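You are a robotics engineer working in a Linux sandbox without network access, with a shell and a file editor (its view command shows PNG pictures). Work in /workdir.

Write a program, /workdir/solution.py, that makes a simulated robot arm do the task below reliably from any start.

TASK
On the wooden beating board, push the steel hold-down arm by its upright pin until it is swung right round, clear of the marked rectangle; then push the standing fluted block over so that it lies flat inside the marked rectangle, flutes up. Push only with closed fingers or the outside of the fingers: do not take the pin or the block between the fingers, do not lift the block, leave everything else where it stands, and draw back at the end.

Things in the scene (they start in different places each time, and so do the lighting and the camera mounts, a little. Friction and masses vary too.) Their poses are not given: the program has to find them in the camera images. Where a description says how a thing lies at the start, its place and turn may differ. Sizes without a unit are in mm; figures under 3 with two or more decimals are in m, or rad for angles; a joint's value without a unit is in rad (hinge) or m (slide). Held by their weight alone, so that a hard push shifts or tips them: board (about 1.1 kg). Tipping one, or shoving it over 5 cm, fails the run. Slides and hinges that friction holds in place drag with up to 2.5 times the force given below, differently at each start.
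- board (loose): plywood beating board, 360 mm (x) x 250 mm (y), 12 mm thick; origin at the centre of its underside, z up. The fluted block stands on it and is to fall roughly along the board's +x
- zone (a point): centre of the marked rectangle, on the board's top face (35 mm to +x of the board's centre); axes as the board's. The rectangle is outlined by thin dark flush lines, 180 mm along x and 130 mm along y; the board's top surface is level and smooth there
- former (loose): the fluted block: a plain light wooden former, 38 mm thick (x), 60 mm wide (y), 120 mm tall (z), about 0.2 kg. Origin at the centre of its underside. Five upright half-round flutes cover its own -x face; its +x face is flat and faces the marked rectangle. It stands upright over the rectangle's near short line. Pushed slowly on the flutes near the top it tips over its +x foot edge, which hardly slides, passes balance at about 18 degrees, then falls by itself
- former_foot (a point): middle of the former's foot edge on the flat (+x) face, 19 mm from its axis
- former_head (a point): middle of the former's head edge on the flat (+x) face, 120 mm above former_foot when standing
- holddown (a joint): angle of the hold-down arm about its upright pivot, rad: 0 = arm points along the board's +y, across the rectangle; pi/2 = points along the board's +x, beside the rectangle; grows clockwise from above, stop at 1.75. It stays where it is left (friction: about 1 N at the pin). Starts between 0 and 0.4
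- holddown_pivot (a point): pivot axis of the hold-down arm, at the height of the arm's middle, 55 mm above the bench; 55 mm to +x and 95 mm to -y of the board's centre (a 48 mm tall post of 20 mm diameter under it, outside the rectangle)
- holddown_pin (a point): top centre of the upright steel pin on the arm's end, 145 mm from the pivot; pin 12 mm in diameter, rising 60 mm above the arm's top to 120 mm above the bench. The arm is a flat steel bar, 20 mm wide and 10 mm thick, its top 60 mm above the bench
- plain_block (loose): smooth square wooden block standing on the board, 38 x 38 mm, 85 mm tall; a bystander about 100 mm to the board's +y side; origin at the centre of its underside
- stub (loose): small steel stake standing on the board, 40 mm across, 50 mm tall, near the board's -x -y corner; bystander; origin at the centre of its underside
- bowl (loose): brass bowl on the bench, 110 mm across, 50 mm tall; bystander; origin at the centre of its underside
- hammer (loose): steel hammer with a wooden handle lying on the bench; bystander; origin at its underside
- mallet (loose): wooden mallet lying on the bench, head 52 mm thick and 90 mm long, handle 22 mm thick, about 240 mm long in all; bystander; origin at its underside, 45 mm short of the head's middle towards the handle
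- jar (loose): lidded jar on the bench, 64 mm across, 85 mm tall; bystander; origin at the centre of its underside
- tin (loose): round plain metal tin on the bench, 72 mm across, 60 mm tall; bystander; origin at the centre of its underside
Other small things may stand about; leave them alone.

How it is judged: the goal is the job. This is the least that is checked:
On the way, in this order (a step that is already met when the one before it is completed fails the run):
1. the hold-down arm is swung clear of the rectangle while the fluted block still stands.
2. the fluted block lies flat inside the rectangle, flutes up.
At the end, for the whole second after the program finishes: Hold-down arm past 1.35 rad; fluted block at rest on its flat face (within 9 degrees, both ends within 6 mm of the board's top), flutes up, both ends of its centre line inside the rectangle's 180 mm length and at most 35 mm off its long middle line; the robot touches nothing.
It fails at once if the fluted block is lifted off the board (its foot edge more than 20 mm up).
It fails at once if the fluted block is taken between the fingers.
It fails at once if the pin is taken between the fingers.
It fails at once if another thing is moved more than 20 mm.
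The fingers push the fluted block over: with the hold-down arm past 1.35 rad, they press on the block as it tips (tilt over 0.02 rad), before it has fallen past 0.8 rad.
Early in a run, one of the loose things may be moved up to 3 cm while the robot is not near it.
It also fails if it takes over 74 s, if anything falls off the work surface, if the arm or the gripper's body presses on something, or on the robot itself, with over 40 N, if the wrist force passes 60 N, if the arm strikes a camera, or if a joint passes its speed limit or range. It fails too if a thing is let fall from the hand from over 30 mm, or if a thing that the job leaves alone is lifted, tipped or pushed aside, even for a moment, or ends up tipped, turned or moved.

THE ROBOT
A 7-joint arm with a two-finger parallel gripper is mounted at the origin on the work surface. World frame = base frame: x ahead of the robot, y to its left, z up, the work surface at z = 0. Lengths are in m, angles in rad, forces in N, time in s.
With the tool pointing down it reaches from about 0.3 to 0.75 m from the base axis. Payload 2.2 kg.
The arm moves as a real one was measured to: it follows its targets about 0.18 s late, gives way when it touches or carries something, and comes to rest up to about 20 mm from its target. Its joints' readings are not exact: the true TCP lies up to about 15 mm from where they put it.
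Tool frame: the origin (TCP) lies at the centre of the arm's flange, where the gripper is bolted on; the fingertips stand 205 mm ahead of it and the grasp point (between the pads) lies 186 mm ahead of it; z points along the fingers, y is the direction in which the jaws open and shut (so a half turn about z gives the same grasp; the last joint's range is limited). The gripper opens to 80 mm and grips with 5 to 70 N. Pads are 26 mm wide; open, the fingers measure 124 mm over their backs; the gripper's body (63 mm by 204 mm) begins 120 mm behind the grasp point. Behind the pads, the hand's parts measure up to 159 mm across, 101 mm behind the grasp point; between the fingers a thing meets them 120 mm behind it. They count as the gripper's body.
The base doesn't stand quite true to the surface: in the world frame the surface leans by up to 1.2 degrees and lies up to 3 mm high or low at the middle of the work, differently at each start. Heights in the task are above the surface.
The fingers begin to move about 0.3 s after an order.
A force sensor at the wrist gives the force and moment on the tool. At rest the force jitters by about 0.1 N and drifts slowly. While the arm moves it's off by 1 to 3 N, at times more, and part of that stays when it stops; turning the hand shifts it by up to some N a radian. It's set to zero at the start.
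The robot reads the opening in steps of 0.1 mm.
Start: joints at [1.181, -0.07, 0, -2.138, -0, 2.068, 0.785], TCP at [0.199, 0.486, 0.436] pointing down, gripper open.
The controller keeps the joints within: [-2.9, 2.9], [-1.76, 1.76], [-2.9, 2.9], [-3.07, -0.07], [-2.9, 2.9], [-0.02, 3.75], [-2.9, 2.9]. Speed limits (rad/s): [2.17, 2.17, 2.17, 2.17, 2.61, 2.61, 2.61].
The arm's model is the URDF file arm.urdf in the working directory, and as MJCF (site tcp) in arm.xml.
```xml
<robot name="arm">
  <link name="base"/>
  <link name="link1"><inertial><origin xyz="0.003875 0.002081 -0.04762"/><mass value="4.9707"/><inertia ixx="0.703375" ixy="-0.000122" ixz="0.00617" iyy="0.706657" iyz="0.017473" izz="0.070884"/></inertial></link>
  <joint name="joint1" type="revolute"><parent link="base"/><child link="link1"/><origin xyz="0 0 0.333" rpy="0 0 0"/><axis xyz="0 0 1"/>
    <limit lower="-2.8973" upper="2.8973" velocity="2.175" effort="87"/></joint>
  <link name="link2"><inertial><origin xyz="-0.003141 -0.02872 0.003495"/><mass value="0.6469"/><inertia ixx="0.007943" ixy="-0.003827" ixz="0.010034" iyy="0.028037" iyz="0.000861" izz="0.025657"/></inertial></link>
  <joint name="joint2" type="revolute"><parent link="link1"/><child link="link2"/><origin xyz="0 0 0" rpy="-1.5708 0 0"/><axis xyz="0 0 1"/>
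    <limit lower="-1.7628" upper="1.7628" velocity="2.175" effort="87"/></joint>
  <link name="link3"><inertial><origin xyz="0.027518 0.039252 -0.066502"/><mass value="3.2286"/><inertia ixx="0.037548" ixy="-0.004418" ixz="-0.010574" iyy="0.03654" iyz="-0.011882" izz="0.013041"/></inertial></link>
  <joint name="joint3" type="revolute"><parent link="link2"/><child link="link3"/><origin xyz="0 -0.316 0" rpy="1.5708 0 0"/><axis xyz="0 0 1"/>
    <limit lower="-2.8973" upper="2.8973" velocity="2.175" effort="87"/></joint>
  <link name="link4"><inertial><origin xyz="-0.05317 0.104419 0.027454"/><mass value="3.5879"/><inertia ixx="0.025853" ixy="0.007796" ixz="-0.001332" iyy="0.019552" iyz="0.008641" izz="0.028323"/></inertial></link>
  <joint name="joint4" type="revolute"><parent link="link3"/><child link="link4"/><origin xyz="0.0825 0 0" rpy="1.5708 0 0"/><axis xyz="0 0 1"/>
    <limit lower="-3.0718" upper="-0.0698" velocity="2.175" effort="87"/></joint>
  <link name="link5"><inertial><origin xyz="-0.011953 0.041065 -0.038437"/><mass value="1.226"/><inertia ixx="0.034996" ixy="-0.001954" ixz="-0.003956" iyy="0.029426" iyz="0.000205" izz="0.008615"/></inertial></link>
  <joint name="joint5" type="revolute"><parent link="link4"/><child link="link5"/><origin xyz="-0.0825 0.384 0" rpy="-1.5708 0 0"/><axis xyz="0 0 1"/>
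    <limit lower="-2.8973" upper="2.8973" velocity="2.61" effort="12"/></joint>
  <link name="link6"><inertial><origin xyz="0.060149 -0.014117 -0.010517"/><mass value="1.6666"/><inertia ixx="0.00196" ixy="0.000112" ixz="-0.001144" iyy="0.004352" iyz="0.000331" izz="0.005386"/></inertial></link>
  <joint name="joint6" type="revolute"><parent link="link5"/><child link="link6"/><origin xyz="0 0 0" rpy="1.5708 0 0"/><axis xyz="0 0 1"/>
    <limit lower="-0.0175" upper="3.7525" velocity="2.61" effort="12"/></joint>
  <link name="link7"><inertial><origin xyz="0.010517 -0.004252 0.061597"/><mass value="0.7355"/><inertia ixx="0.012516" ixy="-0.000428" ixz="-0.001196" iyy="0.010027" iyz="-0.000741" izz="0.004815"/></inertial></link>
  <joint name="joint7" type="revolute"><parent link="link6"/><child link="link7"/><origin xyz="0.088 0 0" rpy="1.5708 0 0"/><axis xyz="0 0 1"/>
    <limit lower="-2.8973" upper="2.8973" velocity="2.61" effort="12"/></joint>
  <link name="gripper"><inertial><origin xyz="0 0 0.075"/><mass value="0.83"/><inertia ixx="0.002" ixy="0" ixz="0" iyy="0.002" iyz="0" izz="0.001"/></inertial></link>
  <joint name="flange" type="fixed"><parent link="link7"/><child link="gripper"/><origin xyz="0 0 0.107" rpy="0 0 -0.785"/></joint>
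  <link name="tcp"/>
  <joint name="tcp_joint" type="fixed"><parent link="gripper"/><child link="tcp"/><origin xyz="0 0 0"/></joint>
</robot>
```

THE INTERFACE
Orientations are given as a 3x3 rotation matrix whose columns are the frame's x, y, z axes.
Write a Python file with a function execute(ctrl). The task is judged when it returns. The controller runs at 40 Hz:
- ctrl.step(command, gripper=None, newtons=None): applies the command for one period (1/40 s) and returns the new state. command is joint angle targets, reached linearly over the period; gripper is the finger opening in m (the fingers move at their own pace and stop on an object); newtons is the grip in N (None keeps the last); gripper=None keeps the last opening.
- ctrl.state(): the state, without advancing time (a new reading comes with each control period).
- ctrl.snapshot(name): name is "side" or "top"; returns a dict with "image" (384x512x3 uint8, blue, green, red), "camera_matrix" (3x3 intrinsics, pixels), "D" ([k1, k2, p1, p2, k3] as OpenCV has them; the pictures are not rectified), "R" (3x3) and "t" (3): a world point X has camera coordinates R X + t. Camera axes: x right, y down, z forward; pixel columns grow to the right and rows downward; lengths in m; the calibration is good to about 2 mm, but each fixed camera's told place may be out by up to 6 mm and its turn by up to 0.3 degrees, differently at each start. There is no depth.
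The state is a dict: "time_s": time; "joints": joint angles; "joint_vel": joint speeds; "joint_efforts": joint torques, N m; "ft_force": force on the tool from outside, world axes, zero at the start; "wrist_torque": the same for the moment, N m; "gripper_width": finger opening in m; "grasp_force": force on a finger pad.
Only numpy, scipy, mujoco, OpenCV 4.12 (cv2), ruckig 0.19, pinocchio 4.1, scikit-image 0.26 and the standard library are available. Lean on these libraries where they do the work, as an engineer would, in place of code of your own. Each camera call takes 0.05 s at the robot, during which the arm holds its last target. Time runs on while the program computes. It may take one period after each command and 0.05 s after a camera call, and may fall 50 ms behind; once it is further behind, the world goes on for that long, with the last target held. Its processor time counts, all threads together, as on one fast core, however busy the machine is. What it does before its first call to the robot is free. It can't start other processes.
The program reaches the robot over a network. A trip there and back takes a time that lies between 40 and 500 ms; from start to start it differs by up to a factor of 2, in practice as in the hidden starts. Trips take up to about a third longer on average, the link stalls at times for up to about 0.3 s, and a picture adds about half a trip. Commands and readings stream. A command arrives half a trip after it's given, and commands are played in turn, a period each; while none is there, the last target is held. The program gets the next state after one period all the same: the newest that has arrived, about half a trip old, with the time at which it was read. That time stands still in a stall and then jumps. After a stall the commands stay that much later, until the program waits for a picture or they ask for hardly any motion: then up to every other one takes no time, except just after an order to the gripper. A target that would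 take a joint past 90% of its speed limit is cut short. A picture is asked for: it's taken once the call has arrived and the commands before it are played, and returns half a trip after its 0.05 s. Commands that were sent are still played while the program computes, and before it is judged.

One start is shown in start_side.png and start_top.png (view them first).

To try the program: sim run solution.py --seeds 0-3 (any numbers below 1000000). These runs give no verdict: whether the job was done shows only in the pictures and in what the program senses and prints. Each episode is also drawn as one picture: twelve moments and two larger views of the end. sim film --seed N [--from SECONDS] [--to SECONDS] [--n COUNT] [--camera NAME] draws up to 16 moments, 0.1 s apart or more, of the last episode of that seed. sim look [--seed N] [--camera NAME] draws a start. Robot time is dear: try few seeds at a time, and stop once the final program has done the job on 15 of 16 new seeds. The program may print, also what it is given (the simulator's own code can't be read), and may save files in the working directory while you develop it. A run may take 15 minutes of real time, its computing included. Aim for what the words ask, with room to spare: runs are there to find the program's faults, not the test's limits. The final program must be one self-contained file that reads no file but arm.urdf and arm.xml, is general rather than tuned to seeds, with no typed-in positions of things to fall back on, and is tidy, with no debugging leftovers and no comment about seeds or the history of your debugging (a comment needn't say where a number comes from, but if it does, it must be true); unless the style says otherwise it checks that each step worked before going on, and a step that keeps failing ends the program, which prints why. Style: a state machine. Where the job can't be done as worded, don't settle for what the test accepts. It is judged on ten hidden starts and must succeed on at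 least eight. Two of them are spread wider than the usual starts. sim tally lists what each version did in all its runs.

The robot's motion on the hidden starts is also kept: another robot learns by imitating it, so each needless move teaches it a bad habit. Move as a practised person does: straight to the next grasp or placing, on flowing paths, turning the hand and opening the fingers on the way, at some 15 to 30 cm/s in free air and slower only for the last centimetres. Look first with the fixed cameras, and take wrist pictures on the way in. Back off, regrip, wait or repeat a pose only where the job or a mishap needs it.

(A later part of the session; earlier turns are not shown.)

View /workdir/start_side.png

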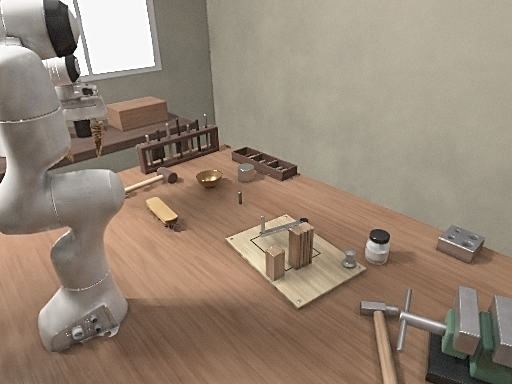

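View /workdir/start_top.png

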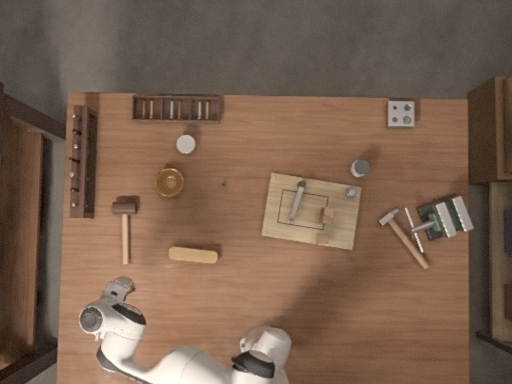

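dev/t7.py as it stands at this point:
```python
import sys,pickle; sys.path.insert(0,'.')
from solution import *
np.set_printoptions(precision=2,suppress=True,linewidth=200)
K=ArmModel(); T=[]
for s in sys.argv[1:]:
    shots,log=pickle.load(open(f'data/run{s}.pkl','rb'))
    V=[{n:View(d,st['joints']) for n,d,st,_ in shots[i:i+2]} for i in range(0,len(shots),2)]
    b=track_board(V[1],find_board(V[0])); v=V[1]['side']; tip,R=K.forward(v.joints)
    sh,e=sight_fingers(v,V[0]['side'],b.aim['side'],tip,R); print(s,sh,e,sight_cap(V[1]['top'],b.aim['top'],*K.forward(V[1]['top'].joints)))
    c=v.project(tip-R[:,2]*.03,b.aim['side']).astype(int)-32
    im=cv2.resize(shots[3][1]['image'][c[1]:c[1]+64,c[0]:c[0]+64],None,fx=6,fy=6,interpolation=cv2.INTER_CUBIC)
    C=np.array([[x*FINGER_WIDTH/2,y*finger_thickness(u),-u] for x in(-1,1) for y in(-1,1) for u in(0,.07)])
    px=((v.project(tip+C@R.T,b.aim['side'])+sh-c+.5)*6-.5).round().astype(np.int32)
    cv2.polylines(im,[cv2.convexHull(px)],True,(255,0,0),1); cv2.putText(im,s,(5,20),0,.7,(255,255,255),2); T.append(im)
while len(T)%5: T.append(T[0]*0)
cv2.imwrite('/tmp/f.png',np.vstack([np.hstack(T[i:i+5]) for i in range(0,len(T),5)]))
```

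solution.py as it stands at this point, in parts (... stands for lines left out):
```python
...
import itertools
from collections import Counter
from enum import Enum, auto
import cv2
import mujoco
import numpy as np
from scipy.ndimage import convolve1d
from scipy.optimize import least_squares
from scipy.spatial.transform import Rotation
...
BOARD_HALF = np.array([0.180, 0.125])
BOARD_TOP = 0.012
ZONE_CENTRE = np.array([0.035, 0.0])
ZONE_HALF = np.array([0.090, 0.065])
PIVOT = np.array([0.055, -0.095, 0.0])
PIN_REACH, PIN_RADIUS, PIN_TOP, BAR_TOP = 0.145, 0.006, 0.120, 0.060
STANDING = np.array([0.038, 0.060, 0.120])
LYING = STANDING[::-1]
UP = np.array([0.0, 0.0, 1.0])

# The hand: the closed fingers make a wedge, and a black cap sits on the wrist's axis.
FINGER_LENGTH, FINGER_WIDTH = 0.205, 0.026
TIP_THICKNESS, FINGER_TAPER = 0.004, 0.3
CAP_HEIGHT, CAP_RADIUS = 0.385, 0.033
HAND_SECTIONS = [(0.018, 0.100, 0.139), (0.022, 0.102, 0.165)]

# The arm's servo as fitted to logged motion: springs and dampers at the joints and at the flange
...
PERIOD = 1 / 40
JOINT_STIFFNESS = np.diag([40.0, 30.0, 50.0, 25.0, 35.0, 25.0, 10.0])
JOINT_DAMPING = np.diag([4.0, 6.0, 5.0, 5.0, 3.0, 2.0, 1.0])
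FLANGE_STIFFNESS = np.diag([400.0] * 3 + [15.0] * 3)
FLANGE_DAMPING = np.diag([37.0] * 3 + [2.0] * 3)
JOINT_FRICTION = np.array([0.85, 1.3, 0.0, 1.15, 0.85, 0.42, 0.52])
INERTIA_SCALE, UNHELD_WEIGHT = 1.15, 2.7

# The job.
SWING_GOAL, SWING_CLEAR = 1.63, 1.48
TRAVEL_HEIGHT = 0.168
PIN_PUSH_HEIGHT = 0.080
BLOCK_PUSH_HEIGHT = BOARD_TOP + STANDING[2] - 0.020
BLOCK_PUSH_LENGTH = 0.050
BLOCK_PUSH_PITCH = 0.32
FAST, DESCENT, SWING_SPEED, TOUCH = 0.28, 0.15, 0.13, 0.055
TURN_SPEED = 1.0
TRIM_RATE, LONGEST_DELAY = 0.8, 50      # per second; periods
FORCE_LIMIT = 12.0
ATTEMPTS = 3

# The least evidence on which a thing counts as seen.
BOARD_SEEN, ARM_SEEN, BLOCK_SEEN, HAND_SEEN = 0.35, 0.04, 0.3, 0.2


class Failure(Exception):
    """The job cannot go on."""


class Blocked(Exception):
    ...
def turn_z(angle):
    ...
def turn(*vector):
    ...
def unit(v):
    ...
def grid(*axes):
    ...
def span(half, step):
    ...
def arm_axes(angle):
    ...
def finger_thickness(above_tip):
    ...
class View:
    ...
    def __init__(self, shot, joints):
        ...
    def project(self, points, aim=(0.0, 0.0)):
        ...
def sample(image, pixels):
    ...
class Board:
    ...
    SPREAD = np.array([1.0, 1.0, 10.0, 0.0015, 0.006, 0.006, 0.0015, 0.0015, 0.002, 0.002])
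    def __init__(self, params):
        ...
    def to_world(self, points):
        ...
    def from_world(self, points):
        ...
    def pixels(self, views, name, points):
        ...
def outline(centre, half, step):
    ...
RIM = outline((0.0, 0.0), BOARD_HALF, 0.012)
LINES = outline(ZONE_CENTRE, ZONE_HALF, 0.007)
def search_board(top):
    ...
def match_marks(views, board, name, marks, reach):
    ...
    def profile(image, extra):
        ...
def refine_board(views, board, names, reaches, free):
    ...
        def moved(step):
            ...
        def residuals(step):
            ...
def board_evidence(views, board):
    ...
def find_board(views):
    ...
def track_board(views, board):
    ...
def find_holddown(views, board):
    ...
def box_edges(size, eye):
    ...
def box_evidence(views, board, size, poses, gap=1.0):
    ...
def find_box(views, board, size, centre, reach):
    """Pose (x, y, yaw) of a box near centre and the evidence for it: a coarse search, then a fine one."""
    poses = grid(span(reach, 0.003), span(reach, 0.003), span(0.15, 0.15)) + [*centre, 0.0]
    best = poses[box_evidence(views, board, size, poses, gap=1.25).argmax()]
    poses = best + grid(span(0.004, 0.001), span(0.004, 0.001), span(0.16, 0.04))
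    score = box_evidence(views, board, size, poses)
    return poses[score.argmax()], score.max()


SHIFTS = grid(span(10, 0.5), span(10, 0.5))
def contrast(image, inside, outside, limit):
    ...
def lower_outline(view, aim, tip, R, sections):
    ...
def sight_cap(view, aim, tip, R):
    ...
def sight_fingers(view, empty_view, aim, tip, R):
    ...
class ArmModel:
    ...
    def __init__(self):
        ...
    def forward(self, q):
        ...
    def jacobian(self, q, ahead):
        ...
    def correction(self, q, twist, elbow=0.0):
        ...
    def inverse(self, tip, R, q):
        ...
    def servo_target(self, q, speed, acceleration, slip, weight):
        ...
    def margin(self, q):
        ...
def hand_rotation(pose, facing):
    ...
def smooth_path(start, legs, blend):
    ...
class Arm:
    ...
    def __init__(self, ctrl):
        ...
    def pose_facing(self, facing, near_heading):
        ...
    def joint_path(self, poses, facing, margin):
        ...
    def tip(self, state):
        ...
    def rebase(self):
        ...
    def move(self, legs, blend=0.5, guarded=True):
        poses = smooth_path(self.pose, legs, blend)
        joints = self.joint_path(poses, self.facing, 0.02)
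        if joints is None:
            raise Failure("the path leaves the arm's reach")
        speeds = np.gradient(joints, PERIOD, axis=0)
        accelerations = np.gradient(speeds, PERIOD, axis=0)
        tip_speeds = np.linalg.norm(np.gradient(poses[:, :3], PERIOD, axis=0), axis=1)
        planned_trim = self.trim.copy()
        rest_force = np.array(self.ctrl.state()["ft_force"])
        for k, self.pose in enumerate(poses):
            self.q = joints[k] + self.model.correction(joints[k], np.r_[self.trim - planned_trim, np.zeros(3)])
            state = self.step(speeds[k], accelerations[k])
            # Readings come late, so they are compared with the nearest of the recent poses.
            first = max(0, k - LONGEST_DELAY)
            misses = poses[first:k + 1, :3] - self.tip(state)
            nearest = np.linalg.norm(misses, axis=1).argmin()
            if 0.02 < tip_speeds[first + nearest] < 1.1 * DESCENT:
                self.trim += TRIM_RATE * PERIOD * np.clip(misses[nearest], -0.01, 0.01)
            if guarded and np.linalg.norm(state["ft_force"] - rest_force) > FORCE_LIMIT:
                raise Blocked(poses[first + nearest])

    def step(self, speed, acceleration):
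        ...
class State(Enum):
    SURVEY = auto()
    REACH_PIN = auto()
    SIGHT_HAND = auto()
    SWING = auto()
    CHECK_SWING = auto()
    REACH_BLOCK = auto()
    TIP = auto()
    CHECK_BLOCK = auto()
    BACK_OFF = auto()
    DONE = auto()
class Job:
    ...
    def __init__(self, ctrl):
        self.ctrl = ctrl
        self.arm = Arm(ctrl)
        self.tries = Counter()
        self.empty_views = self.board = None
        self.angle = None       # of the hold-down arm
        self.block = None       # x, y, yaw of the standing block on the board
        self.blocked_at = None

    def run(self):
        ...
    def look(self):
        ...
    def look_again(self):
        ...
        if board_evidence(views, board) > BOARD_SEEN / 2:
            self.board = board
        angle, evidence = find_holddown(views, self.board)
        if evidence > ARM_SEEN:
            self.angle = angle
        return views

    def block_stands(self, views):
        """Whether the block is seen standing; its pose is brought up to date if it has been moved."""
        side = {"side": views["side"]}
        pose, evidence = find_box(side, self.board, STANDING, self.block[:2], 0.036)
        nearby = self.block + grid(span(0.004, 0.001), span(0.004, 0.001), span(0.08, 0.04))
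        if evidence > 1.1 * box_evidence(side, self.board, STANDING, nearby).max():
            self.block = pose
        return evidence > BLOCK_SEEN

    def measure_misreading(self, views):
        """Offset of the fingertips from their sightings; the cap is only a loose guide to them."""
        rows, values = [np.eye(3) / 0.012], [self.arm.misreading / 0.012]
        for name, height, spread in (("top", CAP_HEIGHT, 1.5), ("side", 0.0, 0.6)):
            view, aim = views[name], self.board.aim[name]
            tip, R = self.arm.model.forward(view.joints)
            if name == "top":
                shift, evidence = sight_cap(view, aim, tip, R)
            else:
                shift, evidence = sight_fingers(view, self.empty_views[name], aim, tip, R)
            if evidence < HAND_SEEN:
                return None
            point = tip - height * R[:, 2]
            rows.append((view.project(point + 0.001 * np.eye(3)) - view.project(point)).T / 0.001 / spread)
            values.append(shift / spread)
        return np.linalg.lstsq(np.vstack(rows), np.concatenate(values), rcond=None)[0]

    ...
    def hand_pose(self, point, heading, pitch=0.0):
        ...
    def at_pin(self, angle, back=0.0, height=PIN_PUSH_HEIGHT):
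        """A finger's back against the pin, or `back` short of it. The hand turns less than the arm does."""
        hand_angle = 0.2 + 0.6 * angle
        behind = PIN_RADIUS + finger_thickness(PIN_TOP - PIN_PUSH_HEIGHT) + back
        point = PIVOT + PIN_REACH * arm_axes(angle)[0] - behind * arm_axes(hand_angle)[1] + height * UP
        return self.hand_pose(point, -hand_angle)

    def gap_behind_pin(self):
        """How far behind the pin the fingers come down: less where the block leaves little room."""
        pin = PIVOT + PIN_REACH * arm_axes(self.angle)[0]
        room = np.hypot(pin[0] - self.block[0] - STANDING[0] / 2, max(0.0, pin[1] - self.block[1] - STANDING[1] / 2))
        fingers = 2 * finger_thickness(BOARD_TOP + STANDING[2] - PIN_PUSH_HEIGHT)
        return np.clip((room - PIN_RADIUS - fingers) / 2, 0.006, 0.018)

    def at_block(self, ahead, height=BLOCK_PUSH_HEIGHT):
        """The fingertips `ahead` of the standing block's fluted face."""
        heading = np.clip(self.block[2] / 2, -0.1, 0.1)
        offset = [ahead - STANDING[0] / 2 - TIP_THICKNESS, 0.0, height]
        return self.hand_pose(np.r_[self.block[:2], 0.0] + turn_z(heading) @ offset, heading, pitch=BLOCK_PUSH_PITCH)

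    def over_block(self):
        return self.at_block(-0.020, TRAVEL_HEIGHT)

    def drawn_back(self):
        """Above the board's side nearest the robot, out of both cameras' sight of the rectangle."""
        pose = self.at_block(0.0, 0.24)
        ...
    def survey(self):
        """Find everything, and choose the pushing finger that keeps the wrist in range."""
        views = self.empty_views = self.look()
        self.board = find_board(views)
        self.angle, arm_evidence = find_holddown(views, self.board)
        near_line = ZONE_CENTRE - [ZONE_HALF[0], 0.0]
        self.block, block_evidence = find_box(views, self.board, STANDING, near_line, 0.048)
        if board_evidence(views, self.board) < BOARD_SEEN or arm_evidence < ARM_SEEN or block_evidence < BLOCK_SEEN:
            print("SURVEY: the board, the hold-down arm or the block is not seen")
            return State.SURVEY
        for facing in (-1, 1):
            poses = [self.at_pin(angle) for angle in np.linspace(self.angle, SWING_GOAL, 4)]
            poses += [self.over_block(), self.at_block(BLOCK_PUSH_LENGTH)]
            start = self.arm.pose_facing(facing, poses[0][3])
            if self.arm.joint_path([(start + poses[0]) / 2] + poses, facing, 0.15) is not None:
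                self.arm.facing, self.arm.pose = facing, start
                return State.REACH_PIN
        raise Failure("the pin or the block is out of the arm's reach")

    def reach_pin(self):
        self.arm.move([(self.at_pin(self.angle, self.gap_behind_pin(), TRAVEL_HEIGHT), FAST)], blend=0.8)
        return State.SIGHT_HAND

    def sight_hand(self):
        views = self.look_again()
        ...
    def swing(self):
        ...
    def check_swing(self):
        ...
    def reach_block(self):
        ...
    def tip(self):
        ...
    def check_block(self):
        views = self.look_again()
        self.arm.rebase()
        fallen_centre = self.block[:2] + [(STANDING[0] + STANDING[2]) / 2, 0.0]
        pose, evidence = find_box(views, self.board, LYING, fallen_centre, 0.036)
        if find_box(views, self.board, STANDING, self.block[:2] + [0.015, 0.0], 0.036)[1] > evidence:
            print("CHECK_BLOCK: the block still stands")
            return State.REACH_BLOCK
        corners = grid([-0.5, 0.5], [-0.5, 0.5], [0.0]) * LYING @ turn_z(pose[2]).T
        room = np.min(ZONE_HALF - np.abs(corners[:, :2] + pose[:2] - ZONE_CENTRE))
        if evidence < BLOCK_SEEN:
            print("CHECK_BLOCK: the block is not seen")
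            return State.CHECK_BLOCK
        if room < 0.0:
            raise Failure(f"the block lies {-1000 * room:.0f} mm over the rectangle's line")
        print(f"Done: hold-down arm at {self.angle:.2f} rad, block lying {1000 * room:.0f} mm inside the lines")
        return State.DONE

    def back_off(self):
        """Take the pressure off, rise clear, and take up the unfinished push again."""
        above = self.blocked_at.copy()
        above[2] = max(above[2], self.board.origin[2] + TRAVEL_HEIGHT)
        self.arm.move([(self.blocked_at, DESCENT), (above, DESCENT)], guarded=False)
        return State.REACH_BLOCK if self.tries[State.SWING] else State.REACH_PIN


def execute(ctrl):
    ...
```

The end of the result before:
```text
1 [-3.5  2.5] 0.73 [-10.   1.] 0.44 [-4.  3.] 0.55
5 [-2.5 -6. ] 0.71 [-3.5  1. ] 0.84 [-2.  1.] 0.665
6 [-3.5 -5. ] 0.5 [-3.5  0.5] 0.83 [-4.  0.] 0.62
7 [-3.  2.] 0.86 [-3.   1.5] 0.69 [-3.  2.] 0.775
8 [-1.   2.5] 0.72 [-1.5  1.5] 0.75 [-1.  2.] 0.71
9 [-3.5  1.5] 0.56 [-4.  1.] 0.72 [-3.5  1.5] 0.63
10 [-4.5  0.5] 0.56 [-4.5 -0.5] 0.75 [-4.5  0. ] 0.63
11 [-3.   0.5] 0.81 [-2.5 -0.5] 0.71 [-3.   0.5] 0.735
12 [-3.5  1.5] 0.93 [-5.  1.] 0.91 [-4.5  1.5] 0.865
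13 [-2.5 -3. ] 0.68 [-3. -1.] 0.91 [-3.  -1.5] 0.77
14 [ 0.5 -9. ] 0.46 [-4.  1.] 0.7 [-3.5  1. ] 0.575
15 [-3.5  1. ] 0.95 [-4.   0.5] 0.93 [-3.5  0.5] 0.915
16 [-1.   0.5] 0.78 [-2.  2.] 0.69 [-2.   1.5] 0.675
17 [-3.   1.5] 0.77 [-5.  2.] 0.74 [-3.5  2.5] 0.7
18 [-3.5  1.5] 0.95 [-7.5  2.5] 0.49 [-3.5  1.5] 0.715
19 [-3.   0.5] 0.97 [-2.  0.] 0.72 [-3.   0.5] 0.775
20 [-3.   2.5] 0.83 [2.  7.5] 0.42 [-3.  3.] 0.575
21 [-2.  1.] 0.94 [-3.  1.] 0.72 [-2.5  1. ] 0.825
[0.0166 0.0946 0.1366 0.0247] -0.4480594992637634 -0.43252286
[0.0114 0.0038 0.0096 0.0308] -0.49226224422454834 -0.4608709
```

```bash
cd /workdir; sed -i 's/^HAND_SECTIONS = .*/HAND_SECTIONS = [(0.017, 0.097, 0.138), (0.024, 0.100, 0.165)]/; s/^TIP_THICKNESS, FINGER_TAPER = .*/TIP_THICKNESS, FINGER_TAPER = 0.004, 0.35/; s/^PIN_PUSH_HEIGHT = .*/PIN_PUSH_HEIGHT = 0.084/; s/^SWING_GOAL, SWING_CLEAR = .*/SWING_GOAL, SWING_CLEAR = 1.65, 1.48/; s/STANDING\[2\] - 0.020$/STANDING[2] - 0.022/' solution.py; python dev/t7.py 1 5 $(seq 6 21) | cut -c1-30 | paste - - -; cat > dev/t9.py <<'E'
import sys,pickle; sys.path.insert(0,'.')
from solution import *
np.set_printoptions(precision=3,suppress=True,linewidth=200)
T=[]
for s in sys.argv[1:]:
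    shots,log=pickle.load(open(f'data/run{s}.pkl','rb'))
    V=[{n:View(d,st['joints']) for n,d,st,_ in shots[i:i+2]} for i in range(0,len(shots),2)]
    b=find_board(V[0]); o=[]
    for v in V:
        b=track_board(v,b); p,e=find_box(v,b,STANDING,(-.045,0),.036); l,el=find_box(v,b,LYING,(.034,0),.036)
        o.append(f"B{board_evidence(v,b):.2f} A{find_holddown(v,b)[1]:.2f} S{e:.2f} s{find_box({'side':v['side']},b,STANDING,(-.045,0),.036)[1]:.2f} L{el:.2f}")
        if v is V[0]: p0=p
    print(s,' | '.join(o),*((p0,l) if len(V)>2 else ()))
    T.append(cv2.absdiff(shots[0][1]['image'],shots[-2][1]['image'])[70:330,50:490]*2)
while len(T)%4: T.append(T[0]*0)
cv2.imwrite('/tmp/g.png',np.vstack([np.hstack(T[i:i+4]) for i in range(0,len(T),4)]))
E
python dev/t9.py 0 1 2 5 $(seq 6 21)
```

View /tmp/f.png

View /tmp/g.png

```text
1 [-3.5  3. ] 0.59654653 (arra	5 [-2.  1.] 0.71373665 (array(	6 [-4.  0.] 0.60042685 (array(
7 [-3.  2.] 0.76868975 (array(	8 [-1.5  2. ] 0.7440057 (array	9 [-3.5  1. ] 0.6734172 (array
10 [-4.5  0. ] 0.65214443 (arr	11 [-2.5  0.5] 0.7362906 (arra	12 [-5.  2.] 0.8540982 (array(
13 [-3.  -1.5] 0.7769381 (arra	14 [-3.  1.] 0.59176886 (array	15 [-3.5  0.5] 0.92021054 (arr
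16 [-2.   1.5] 0.65100247 (arr	17 [-3.5  2.5] 0.69559616 (arr	18 [-3.5  1.5] 0.7149136 (arra
19 [-2.5  0.5] 0.76944166 (arr	20 [-3.  3.] 0.5760547 (array(	21 [-2.5  1. ] 0.82435834 (arr
0 B0.68 A0.15 S0.50 s0.59 L0.34 | B0.57 A0.14 S0.50 s0.59 L0.34 | B0.74 A0.20 S0.51 s0.58 L0.35 | B0.83 A0.24 S0.36 s0.40 L0.44 [-0.041  0.007  0.15 ] [0.035 0.014 0.04 ]
1 B0.66 A0.17 S0.50 s0.57 L0.37 | B0.49 A0.11 S0.50 s0.56 L0.40 | B0.67 A0.11 S0.49 s0.58 L0.34 | B0.71 A0.11 S0.32 s0.34 L0.43 [-0.049 -0.004  0.04 ] [ 0.032 -0.003 -0.04 ]
2 B0.67 A0.14 S0.44 s0.55 L0.33 | B0.57 A0.13 S0.44 s0.53 L0.35 | B0.74 A0.22 S0.47 s0.55 L0.32 | B0.82 A0.24 S0.33 s0.39 L0.47 [-0.044  0.006 -0.11 ] [ 0.033 -0.002 -0.07 ]
5 B0.68 A0.18 S0.45 s0.54 L0.34 | B0.51 A0.09 S0.47 s0.55 L0.34 | B0.69 A0.18 S0.41 s0.48 L0.33 | B0.74 A0.18 S0.34 s0.38 L0.41 [-0.053 -0.001  0.04 ] [ 0.027 -0.009 -0.08 ]
6 B0.73 A0.18 S0.42 s0.44 L0.33 | B0.57 A0.13 S0.42 s0.44 L0.33
7 B0.64 A0.14 S0.45 s0.55 L0.36 | B0.49 A0.09 S0.45 s0.54 L0.33
8 B0.71 A0.21 S0.53 s0.55 L0.37 | B0.53 A0.13 S0.52 s0.55 L0.36
9 B0.71 A0.15 S0.40 s0.45 L0.34 | B0.54 A0.08 S0.36 s0.43 L0.36
10 B0.67 A0.14 S0.46 s0.49 L0.33 | B0.49 A0.11 S0.44 s0.49 L0.33
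11 B0.71 A0.18 S0.54 s0.62 L0.39 | B0.58 A0.13 S0.54 s0.62 L0.41
12 B0.58 A0.15 S0.48 s0.54 L0.37 | B0.49 A0.11 S0.53 s0.54 L0.38
13 B0.68 A0.16 S0.40 s0.48 L0.34 | B0.49 A0.11 S0.44 s0.46 L0.35
14 B0.73 A0.17 S0.43 s0.53 L0.36 | B0.55 A0.13 S0.39 s0.49 L0.37
15 B0.63 A0.17 S0.45 s0.51 L0.39 | B0.45 A0.13 S0.44 s0.51 L0.39
16 B0.71 A0.15 S0.50 s0.60 L0.35 | B0.52 A0.05 S0.45 s0.55 L0.35
17 B0.60 A0.12 S0.44 s0.50 L0.33 | B0.43 A0.10 S0.45 s0.51 L0.32
18 B0.71 A0.14 S0.50 s0.58 L0.36 | B0.56 A0.11 S0.48 s0.55 L0.38
19 B0.68 A0.10 S0.48 s0.59 L0.37 | B0.55 A0.07 S0.47 s0.58 L0.39
20 B0.72 A0.19 S0.48 s0.56 L0.35 | B0.56 A0.11 S0.45 s0.55 L0.34
21 B0.67 A0.13 S0.48 s0.52 L0.36 | B0.51 A0.07 S0.49 s0.55 L0.37
```

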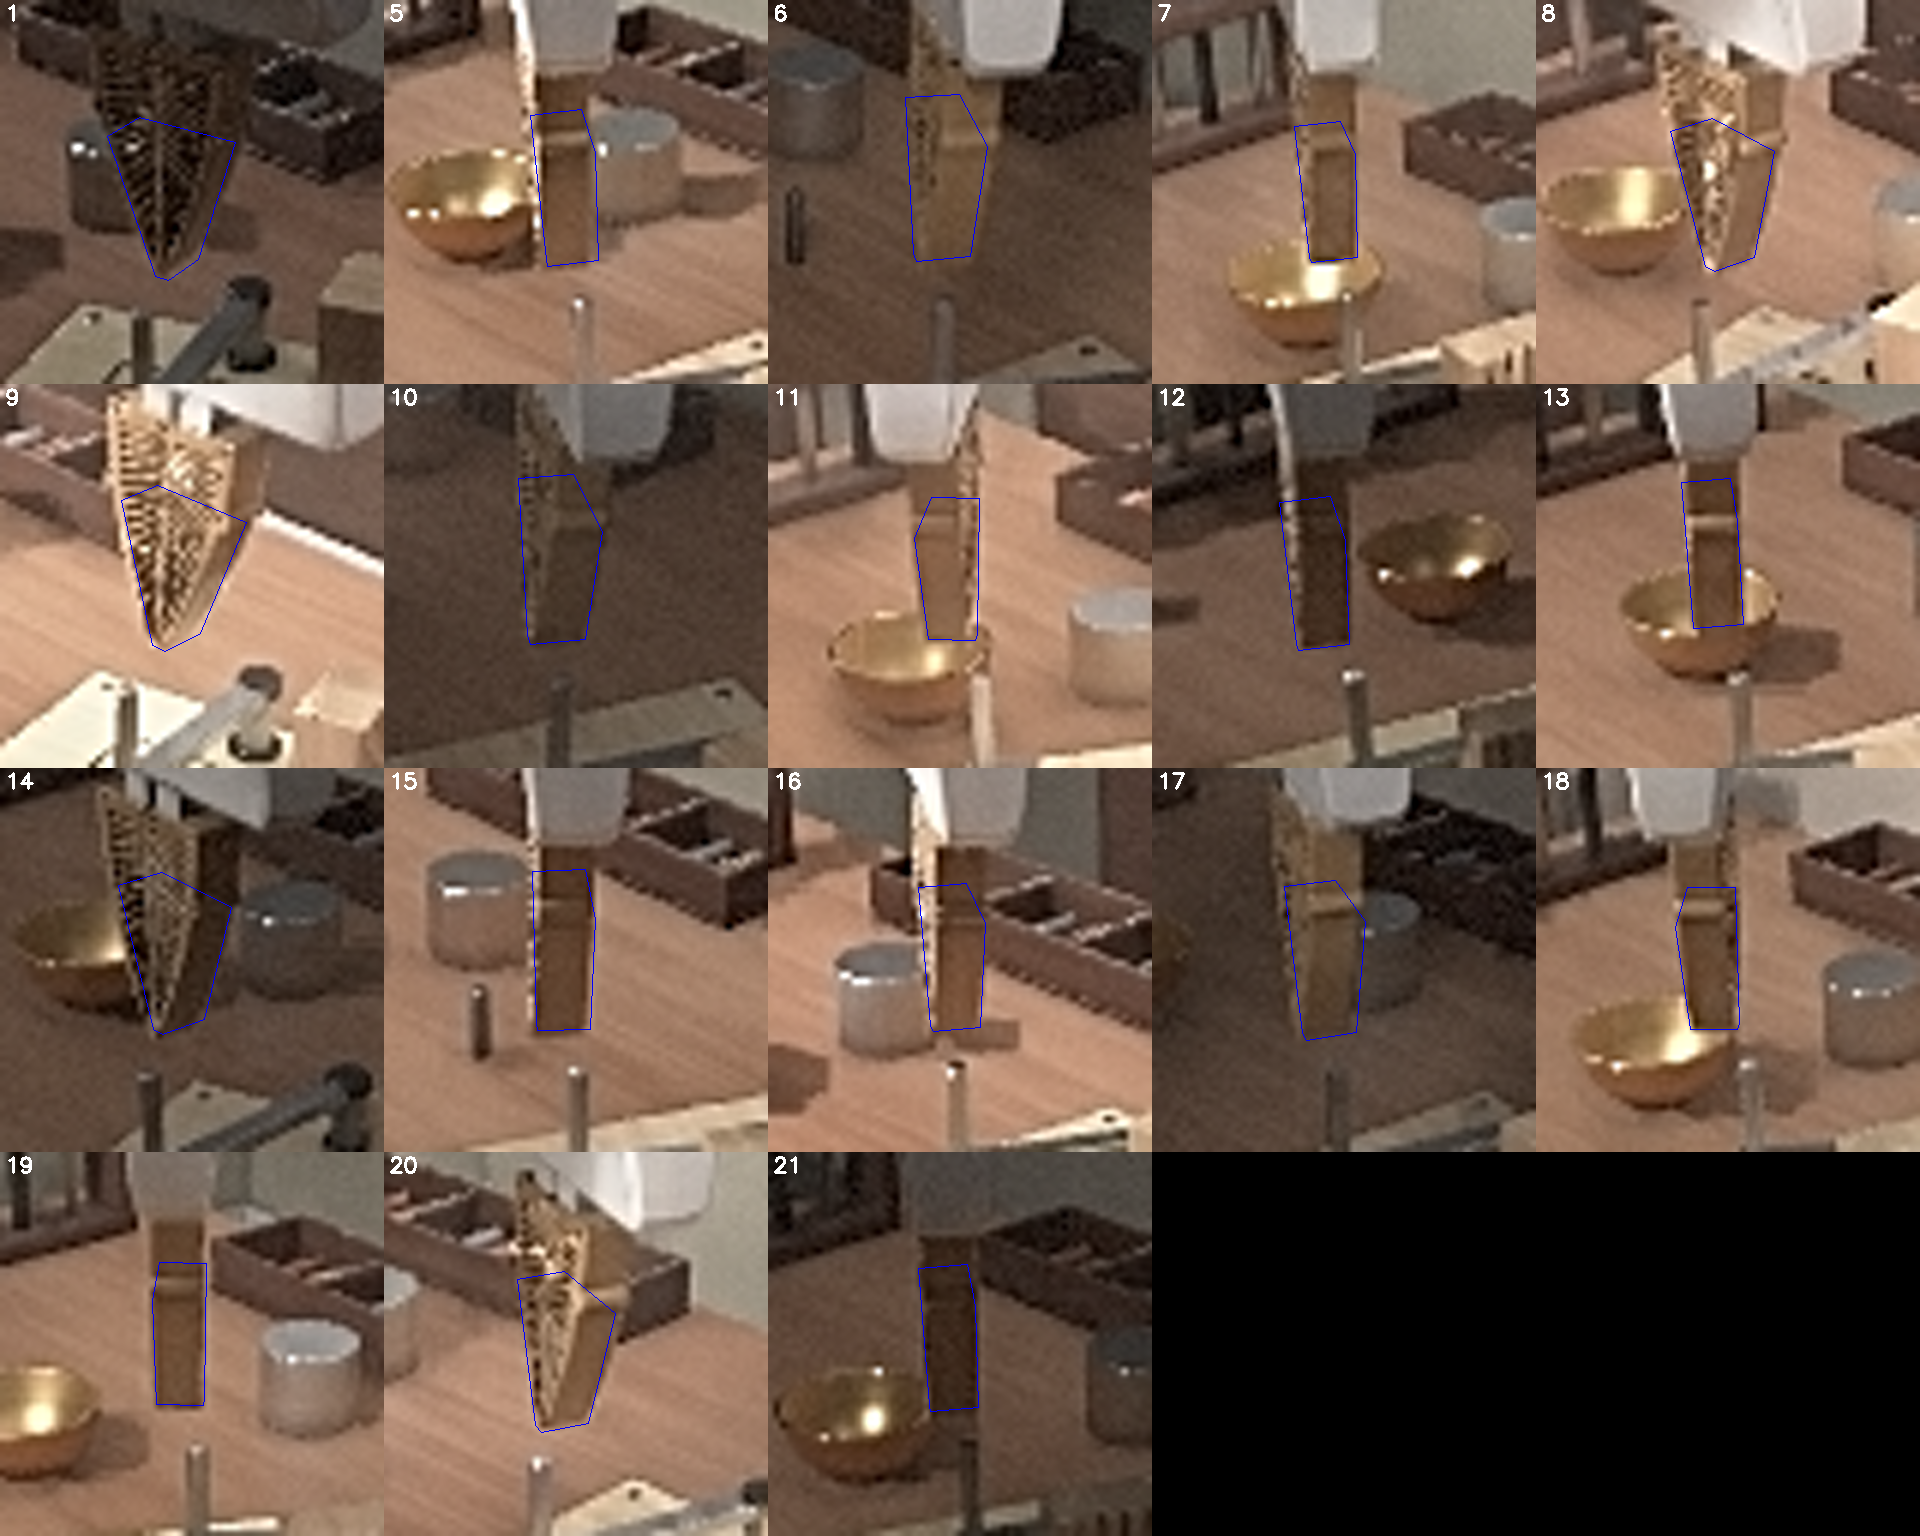

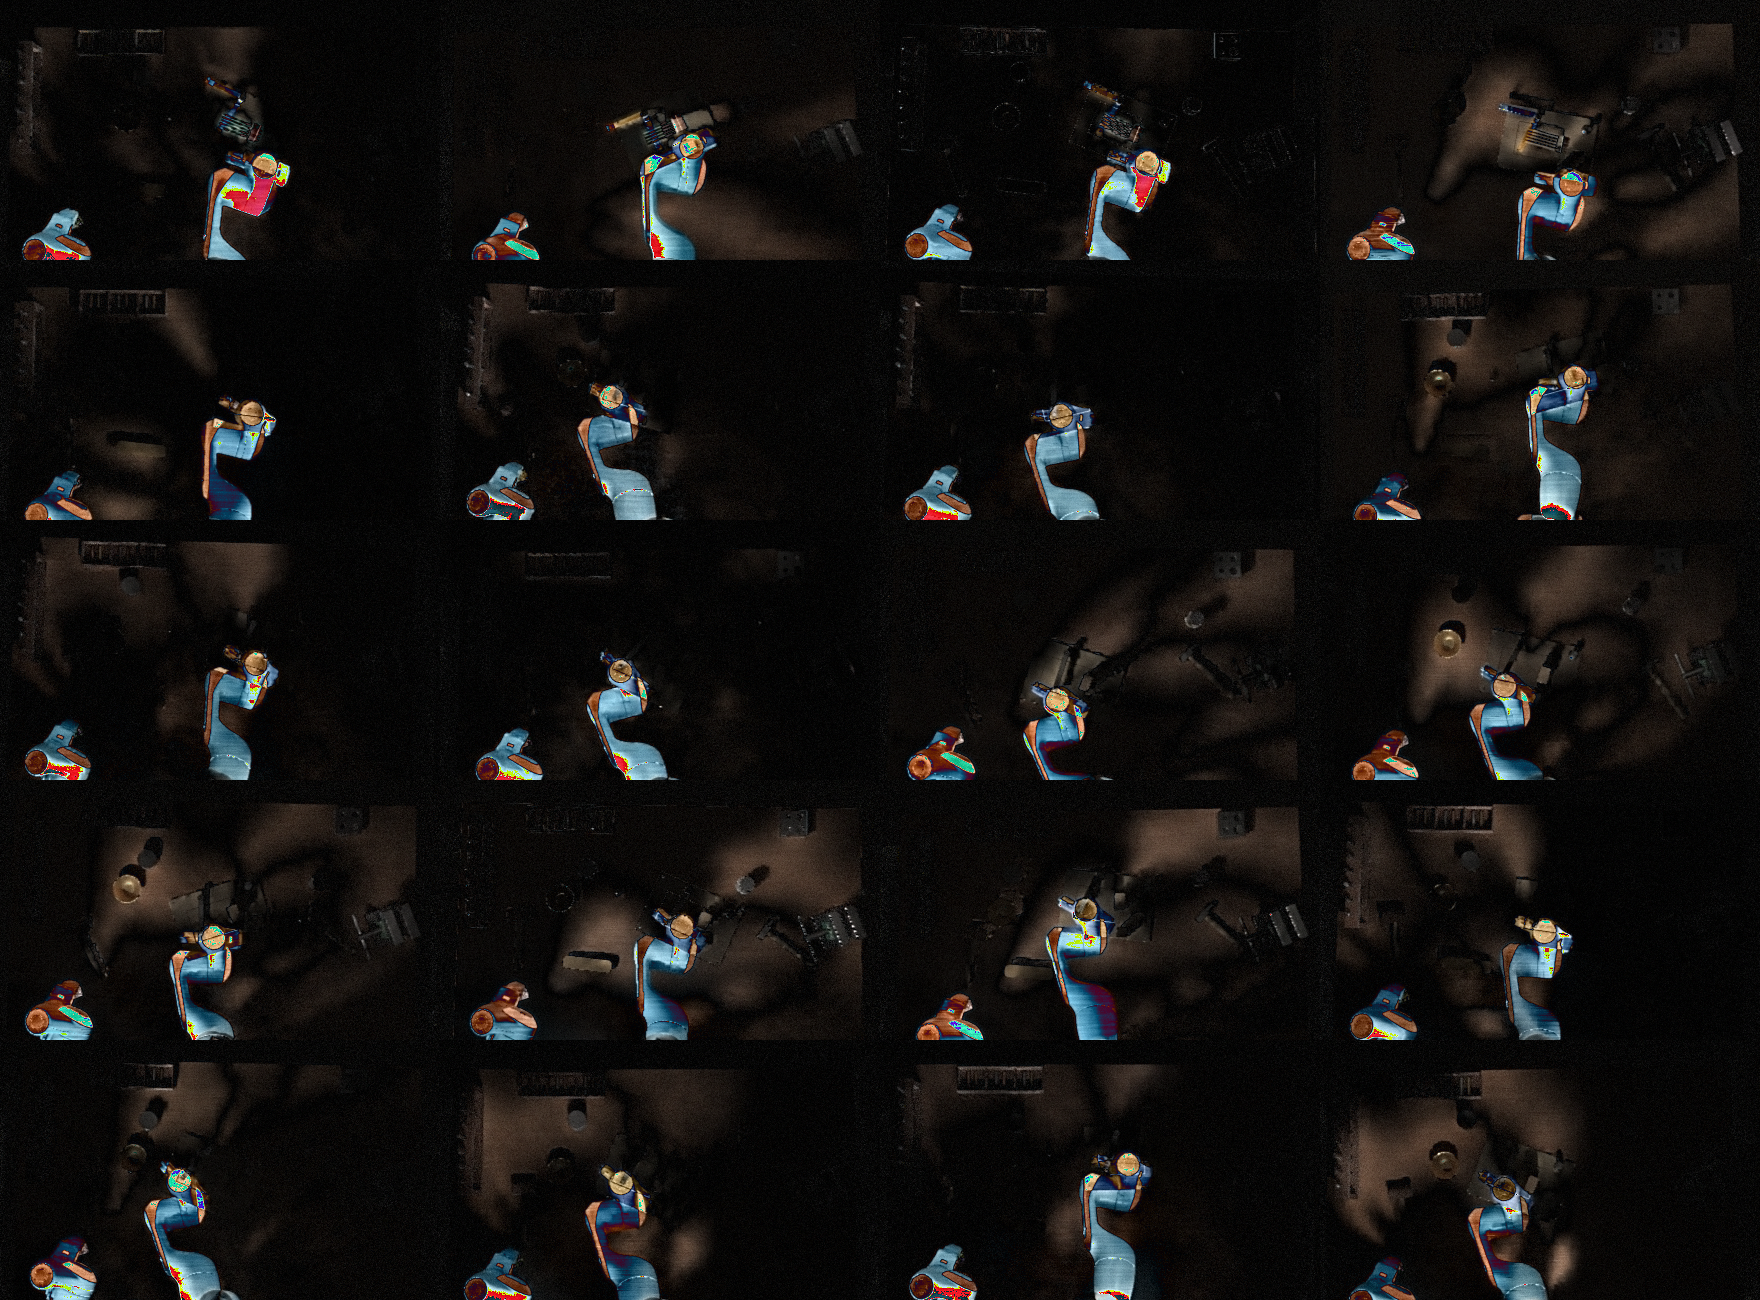

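```bash
cd /workdir; python - <<'E'
s=open('solution.py').read()
def rep(a,b):
    global s
    assert s.count(a)==1,(a,s.count(a)); s=s.replace(a,b)
def between(a,b,new):
    global s
    i=s.index(a); j=s.index(b,i); s=s[:i]+new+s[j:]
rep("0.35, 0.04, 0.3, 0.2","0.35, 0.03, 0.35, 0.3")
rep("FORCE_LIMIT = 12.0","FORCE_LIMIT = 10.0")
rep("BLOCK_PUSH_PITCH = 0.32\n","BLOCK_PUSH_PITCH = 0.32\nUPRIGHT_REACH = 0.70                    # further out than this the hand is pitched to reach\n")
rep("        for k, self.pose in enumerate(poses):\n","        for k, pose in enumerate(poses):\n            self.pose = pose\n")
rep("# The hand: the closed fingers make a wedge, and a black cap sits on the wrist's axis.","# The hand: the closed fingers make a wedge under its white body; a black cap sits on the wrist's axis.")
rep("span(0.16, 0.04))\n    score = box_evidence(views, board, size, poses)","span(0.12, 0.04))\n    score = box_evidence(views, board, size, poses)")
rep("        self.blocked_at = None\n","        self.block_seen = None  # the side camera's evidence for it at the start\n        self.blocked_at = None\n")
between("    def block_stands","    def measure_mis",'''    def block_evidence(self, views):
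        """The side camera's evidence that the block stands where it was last seen."""
        nearby = self.block + grid(span(0.004, 0.001), span(0.004, 0.001), span(0.12, 0.04))
        return box_evidence({"side": views["side"]}, self.board, STANDING, nearby).max()

    def block_stands(self, views):
        """Whether the block is seen standing; its pose is brought up to date if it has been moved."""
        pose, evidence = find_box({"side": views["side"]}, self.board, STANDING, self.block[:2], 0.036)
        unmoved = self.block_evidence(views)
        if max(evidence, unmoved) < 0.8 * self.block_seen:
            return False
        if evidence > 1.1 * unmoved:
            self.block = pose
        return True

''')
between("        behind = PIN_RADIUS","    def gap_behind",'''        pin = PIVOT + PIN_REACH * arm_axes(angle)[0]
        pitch = np.clip(3.0 * (np.linalg.norm(self.board.to_world(pin)[:2]) - UPRIGHT_REACH), 0.0, 0.5)
        overlap = PIN_TOP - PIN_PUSH_HEIGHT
        behind = PIN_RADIUS + max(TIP_THICKNESS, finger_thickness(overlap) - overlap * np.tan(pitch)) + back
        return self.hand_pose(pin - behind * arm_axes(hand_angle)[1] + height * UP, -hand_angle, pitch)

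''')
between("        heading = np.clip(self.block[2]","    def over_block",'''        x, y, _ = self.block
        point = np.array([x - STANDING[0] / 2 - TIP_THICKNESS + ahead, y, height])
        return self.hand_pose(point, 0.0, BLOCK_PUSH_PITCH)

''')
between("        for facing in (-1, 1):","    def reach_pin",'''        self.block_seen = self.block_evidence(views)
        self.choose_finger()
        return State.REACH_PIN

''')
rep("    # States\n",'''    def choose_finger(self):
        """Push with the finger that keeps the joints in range throughout."""
        poses = [self.at_pin(angle) for angle in np.linspace(self.angle, SWING_GOAL, 5)]
        poses += [self.over_block(), self.at_block(BLOCK_PUSH_LENGTH), self.drawn_back()]
        for margin, facing in itertools.product((0.15, 0.03), (-1, 1)):
            start = self.arm.pose_facing(facing, poses[0][3])
            if self.arm.joint_path([(start + poses[0]) / 2] + poses, facing, margin) is not None:
                self.arm.facing, self.arm.pose = facing, start
                return
        raise Failure("the pin or the block is out of the arm's reach")

    # States
''')
rep('"""Find everything, and choose the pushing finger that keeps the wrist in range."""','"""Find the board, the hold-down arm and the block while the robot is out of the way."""')
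between("        fallen_centre =","    def back_off",'''        fallen_centre = self.block[:2] + [(STANDING[0] + STANDING[2]) / 2, 0.0]
        pose, evidence = find_box(views, self.board, LYING, fallen_centre, 0.036)
        if find_box(views, self.board, STANDING, self.block[:2], 0.036)[1] > evidence and self.block_stands(views):
            print("CHECK_BLOCK: the block still stands")
            return State.REACH_BLOCK
        if evidence < BLOCK_SEEN:
            print("CHECK_BLOCK: the block is not seen")
            return State.CHECK_BLOCK
        corners = grid([-0.5, 0.5], [-0.5, 0.5], [0.0]) * LYING @ turn_z(pose[2]).T
        room = np.min(ZONE_HALF - np.abs(corners[:, :2] + pose[:2] - ZONE_CENTRE))
        if room < 0.0:
            raise Failure(f"the block lies {-1000 * room:.0f} mm over the rectangle's line")
        print(f"Done: hold-down arm at {self.angle:.2f} rad, block lying {1000 * room:.0f} mm inside the lines")
        return State.DONE

''')
open('solution.py','w').write(s)
E
cat > dev/reach.py <<'E'
import sys; sys.path.insert(0,'.')
from solution import *
np.set_printoptions(precision=2,suppress=True,linewidth=200)
class C:
    def __init__(s): s.q=np.array([1.181,-.065,0,-2.138,0,2.068,.785]); s.c=[]
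    def state(s): return dict(joints=s.q,ft_force=np.zeros(3))
    def step(s,q,**k): s.q=s.j.arm.q; s.c.append(q); return s.state()
lim=np.array([2.17]*4+[2.61]*3)
for x,y,yaw,a in itertools.product((.37,.42,.55,.68),(-.25,.15),(.9,1.15,2.0,2.25),(0.,)):
    c=C(); j=c.j=Job(c); j.board=Board([x,y,yaw]+[0]*7); j.angle=a; j.block=np.array([-.045,0,0])
    try:
        j.choose_finger(); j.reach_pin(); j.swing(); j.tip()
        Q=np.array(c.c); print(x,y,yaw,j.arm.facing,len(Q)/40,(abs(np.diff(Q,axis=0)).max(0)*40/lim),min(j.arm.model.margin(q) for q in Q).round(2))
    except Failure as e: print(x,y,yaw,e,np.linalg.norm(j.at_pin(0)[:2]).round(2),np.linalg.norm(j.at_pin(1.6)[:2]).round(2))
E
python dev/reach.py
```

```text
0.37 -0.25 0.9 -1 11.45 [0.46 0.65 0.06 0.51 0.31 0.31 0.75] 0.18
0.37 -0.25 1.15 -1 11.45 [0.45 0.7  0.06 0.6  0.28 0.26 0.74] 0.16
0.37 -0.25 2.0 -1 11.525 [0.47 0.76 0.08 0.62 0.22 0.34 0.78] 0.1
0.37 -0.25 2.25 -1 11.575 [0.47 0.86 0.07 0.66 0.19 0.39 0.75] 0.03
0.37 0.15 0.9 the pin or the block is out of the arm's reach 0.41 0.6
0.37 0.15 1.15 1 10.125 [0.36 0.61 0.09 0.58 0.45 0.5  0.8 ] 0.08
0.37 0.15 2.0 -1 10.15 [0.35 0.68 0.05 0.43 0.35 0.27 0.77] 0.18
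0.37 0.15 2.25 -1 10.2 [0.34 0.74 0.04 0.53 0.3  0.27 0.77] 0.13
0.42 -0.25 0.9 -1 11.525 [0.42 0.58 0.06 0.49 0.31 0.37 0.73] 0.25
0.42 -0.25 1.15 -1 11.5 [0.41 0.62 0.06 0.56 0.28 0.3  0.72] 0.23
0.42 -0.25 2.0 -1 11.55 [0.43 0.72 0.07 0.66 0.21 0.36 0.75] 0.2
0.42 -0.25 2.25 -1 11.6 [0.43 0.72 0.07 0.73 0.19 0.42 0.73] 0.17
0.42 0.15 0.9 1 10.125 [0.29 0.61 0.07 0.64 0.38 0.51 0.76] 0.12
0.42 0.15 1.15 1 10.225 [0.31 0.52 0.1  0.61 0.41 0.42 0.78] 0.23
0.42 0.15 2.0 -1 10.3 [0.32 0.67 0.05 0.55 0.29 0.31 0.74] 0.32
0.42 0.15 2.25 -1 10.325 [0.33 0.65 0.05 0.54 0.26 0.26 0.74] 0.26
0.55 -0.25 0.9 -1 11.7 [0.34 0.63 0.06 0.66 0.29 0.3  0.71] 0.4
0.55 -0.25 1.15 -1 11.7 [0.35 0.56 0.06 0.6  0.27 0.27 0.66] 0.41
0.55 -0.25 2.0 -1 11.7 [0.35 0.7  0.07 0.89 0.26 0.48 0.69] 0.37
0.55 -0.25 2.25 -1 11.725 [0.35 0.77 0.08 1.14 0.22 0.52 0.68] 0.37
0.55 0.15 0.9 1 10.625 [0.26 0.59 0.1  0.71 0.31 0.45 0.73] 0.51
0.55 0.15 1.15 1 10.6 [0.26 0.58 0.09 0.62 0.32 0.44 0.73] 0.56
0.55 0.15 2.0 -1 10.55 [0.28 0.58 0.07 0.63 0.26 0.35 0.67] 0.66
0.55 0.15 2.25 -1 10.575 [0.28 0.55 0.06 0.59 0.24 0.31 0.67] 0.64
0.68 -0.25 0.9 -1 12.0 [0.3  0.82 0.07 1.04 0.47 0.32 0.9 ] 0.28
0.68 -0.25 1.15 -1 11.95 [0.31 0.76 0.07 0.96 0.49 0.37 0.82] 0.55
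0.68 -0.25 2.0 the pin or the block is out of the arm's reach 0.66 0.67
0.68 -0.25 2.25 the pin or the block is out of the arm's reach 0.67 0.62
0.68 0.15 0.9 1 11.025 [0.24 1.07 0.09 1.53 0.41 0.46 0.79] 0.62
0.68 0.15 1.15 1 10.975 [0.25 0.85 0.08 1.1  0.46 0.44 0.85] 0.64
0.68 0.15 2.0 -1 10.925 [0.26 0.66 0.06 0.89 0.24 0.34 0.68] 0.8
0.68 0.15 2.25 the pin or the block is out of the arm's reach 0.63 0.71
```

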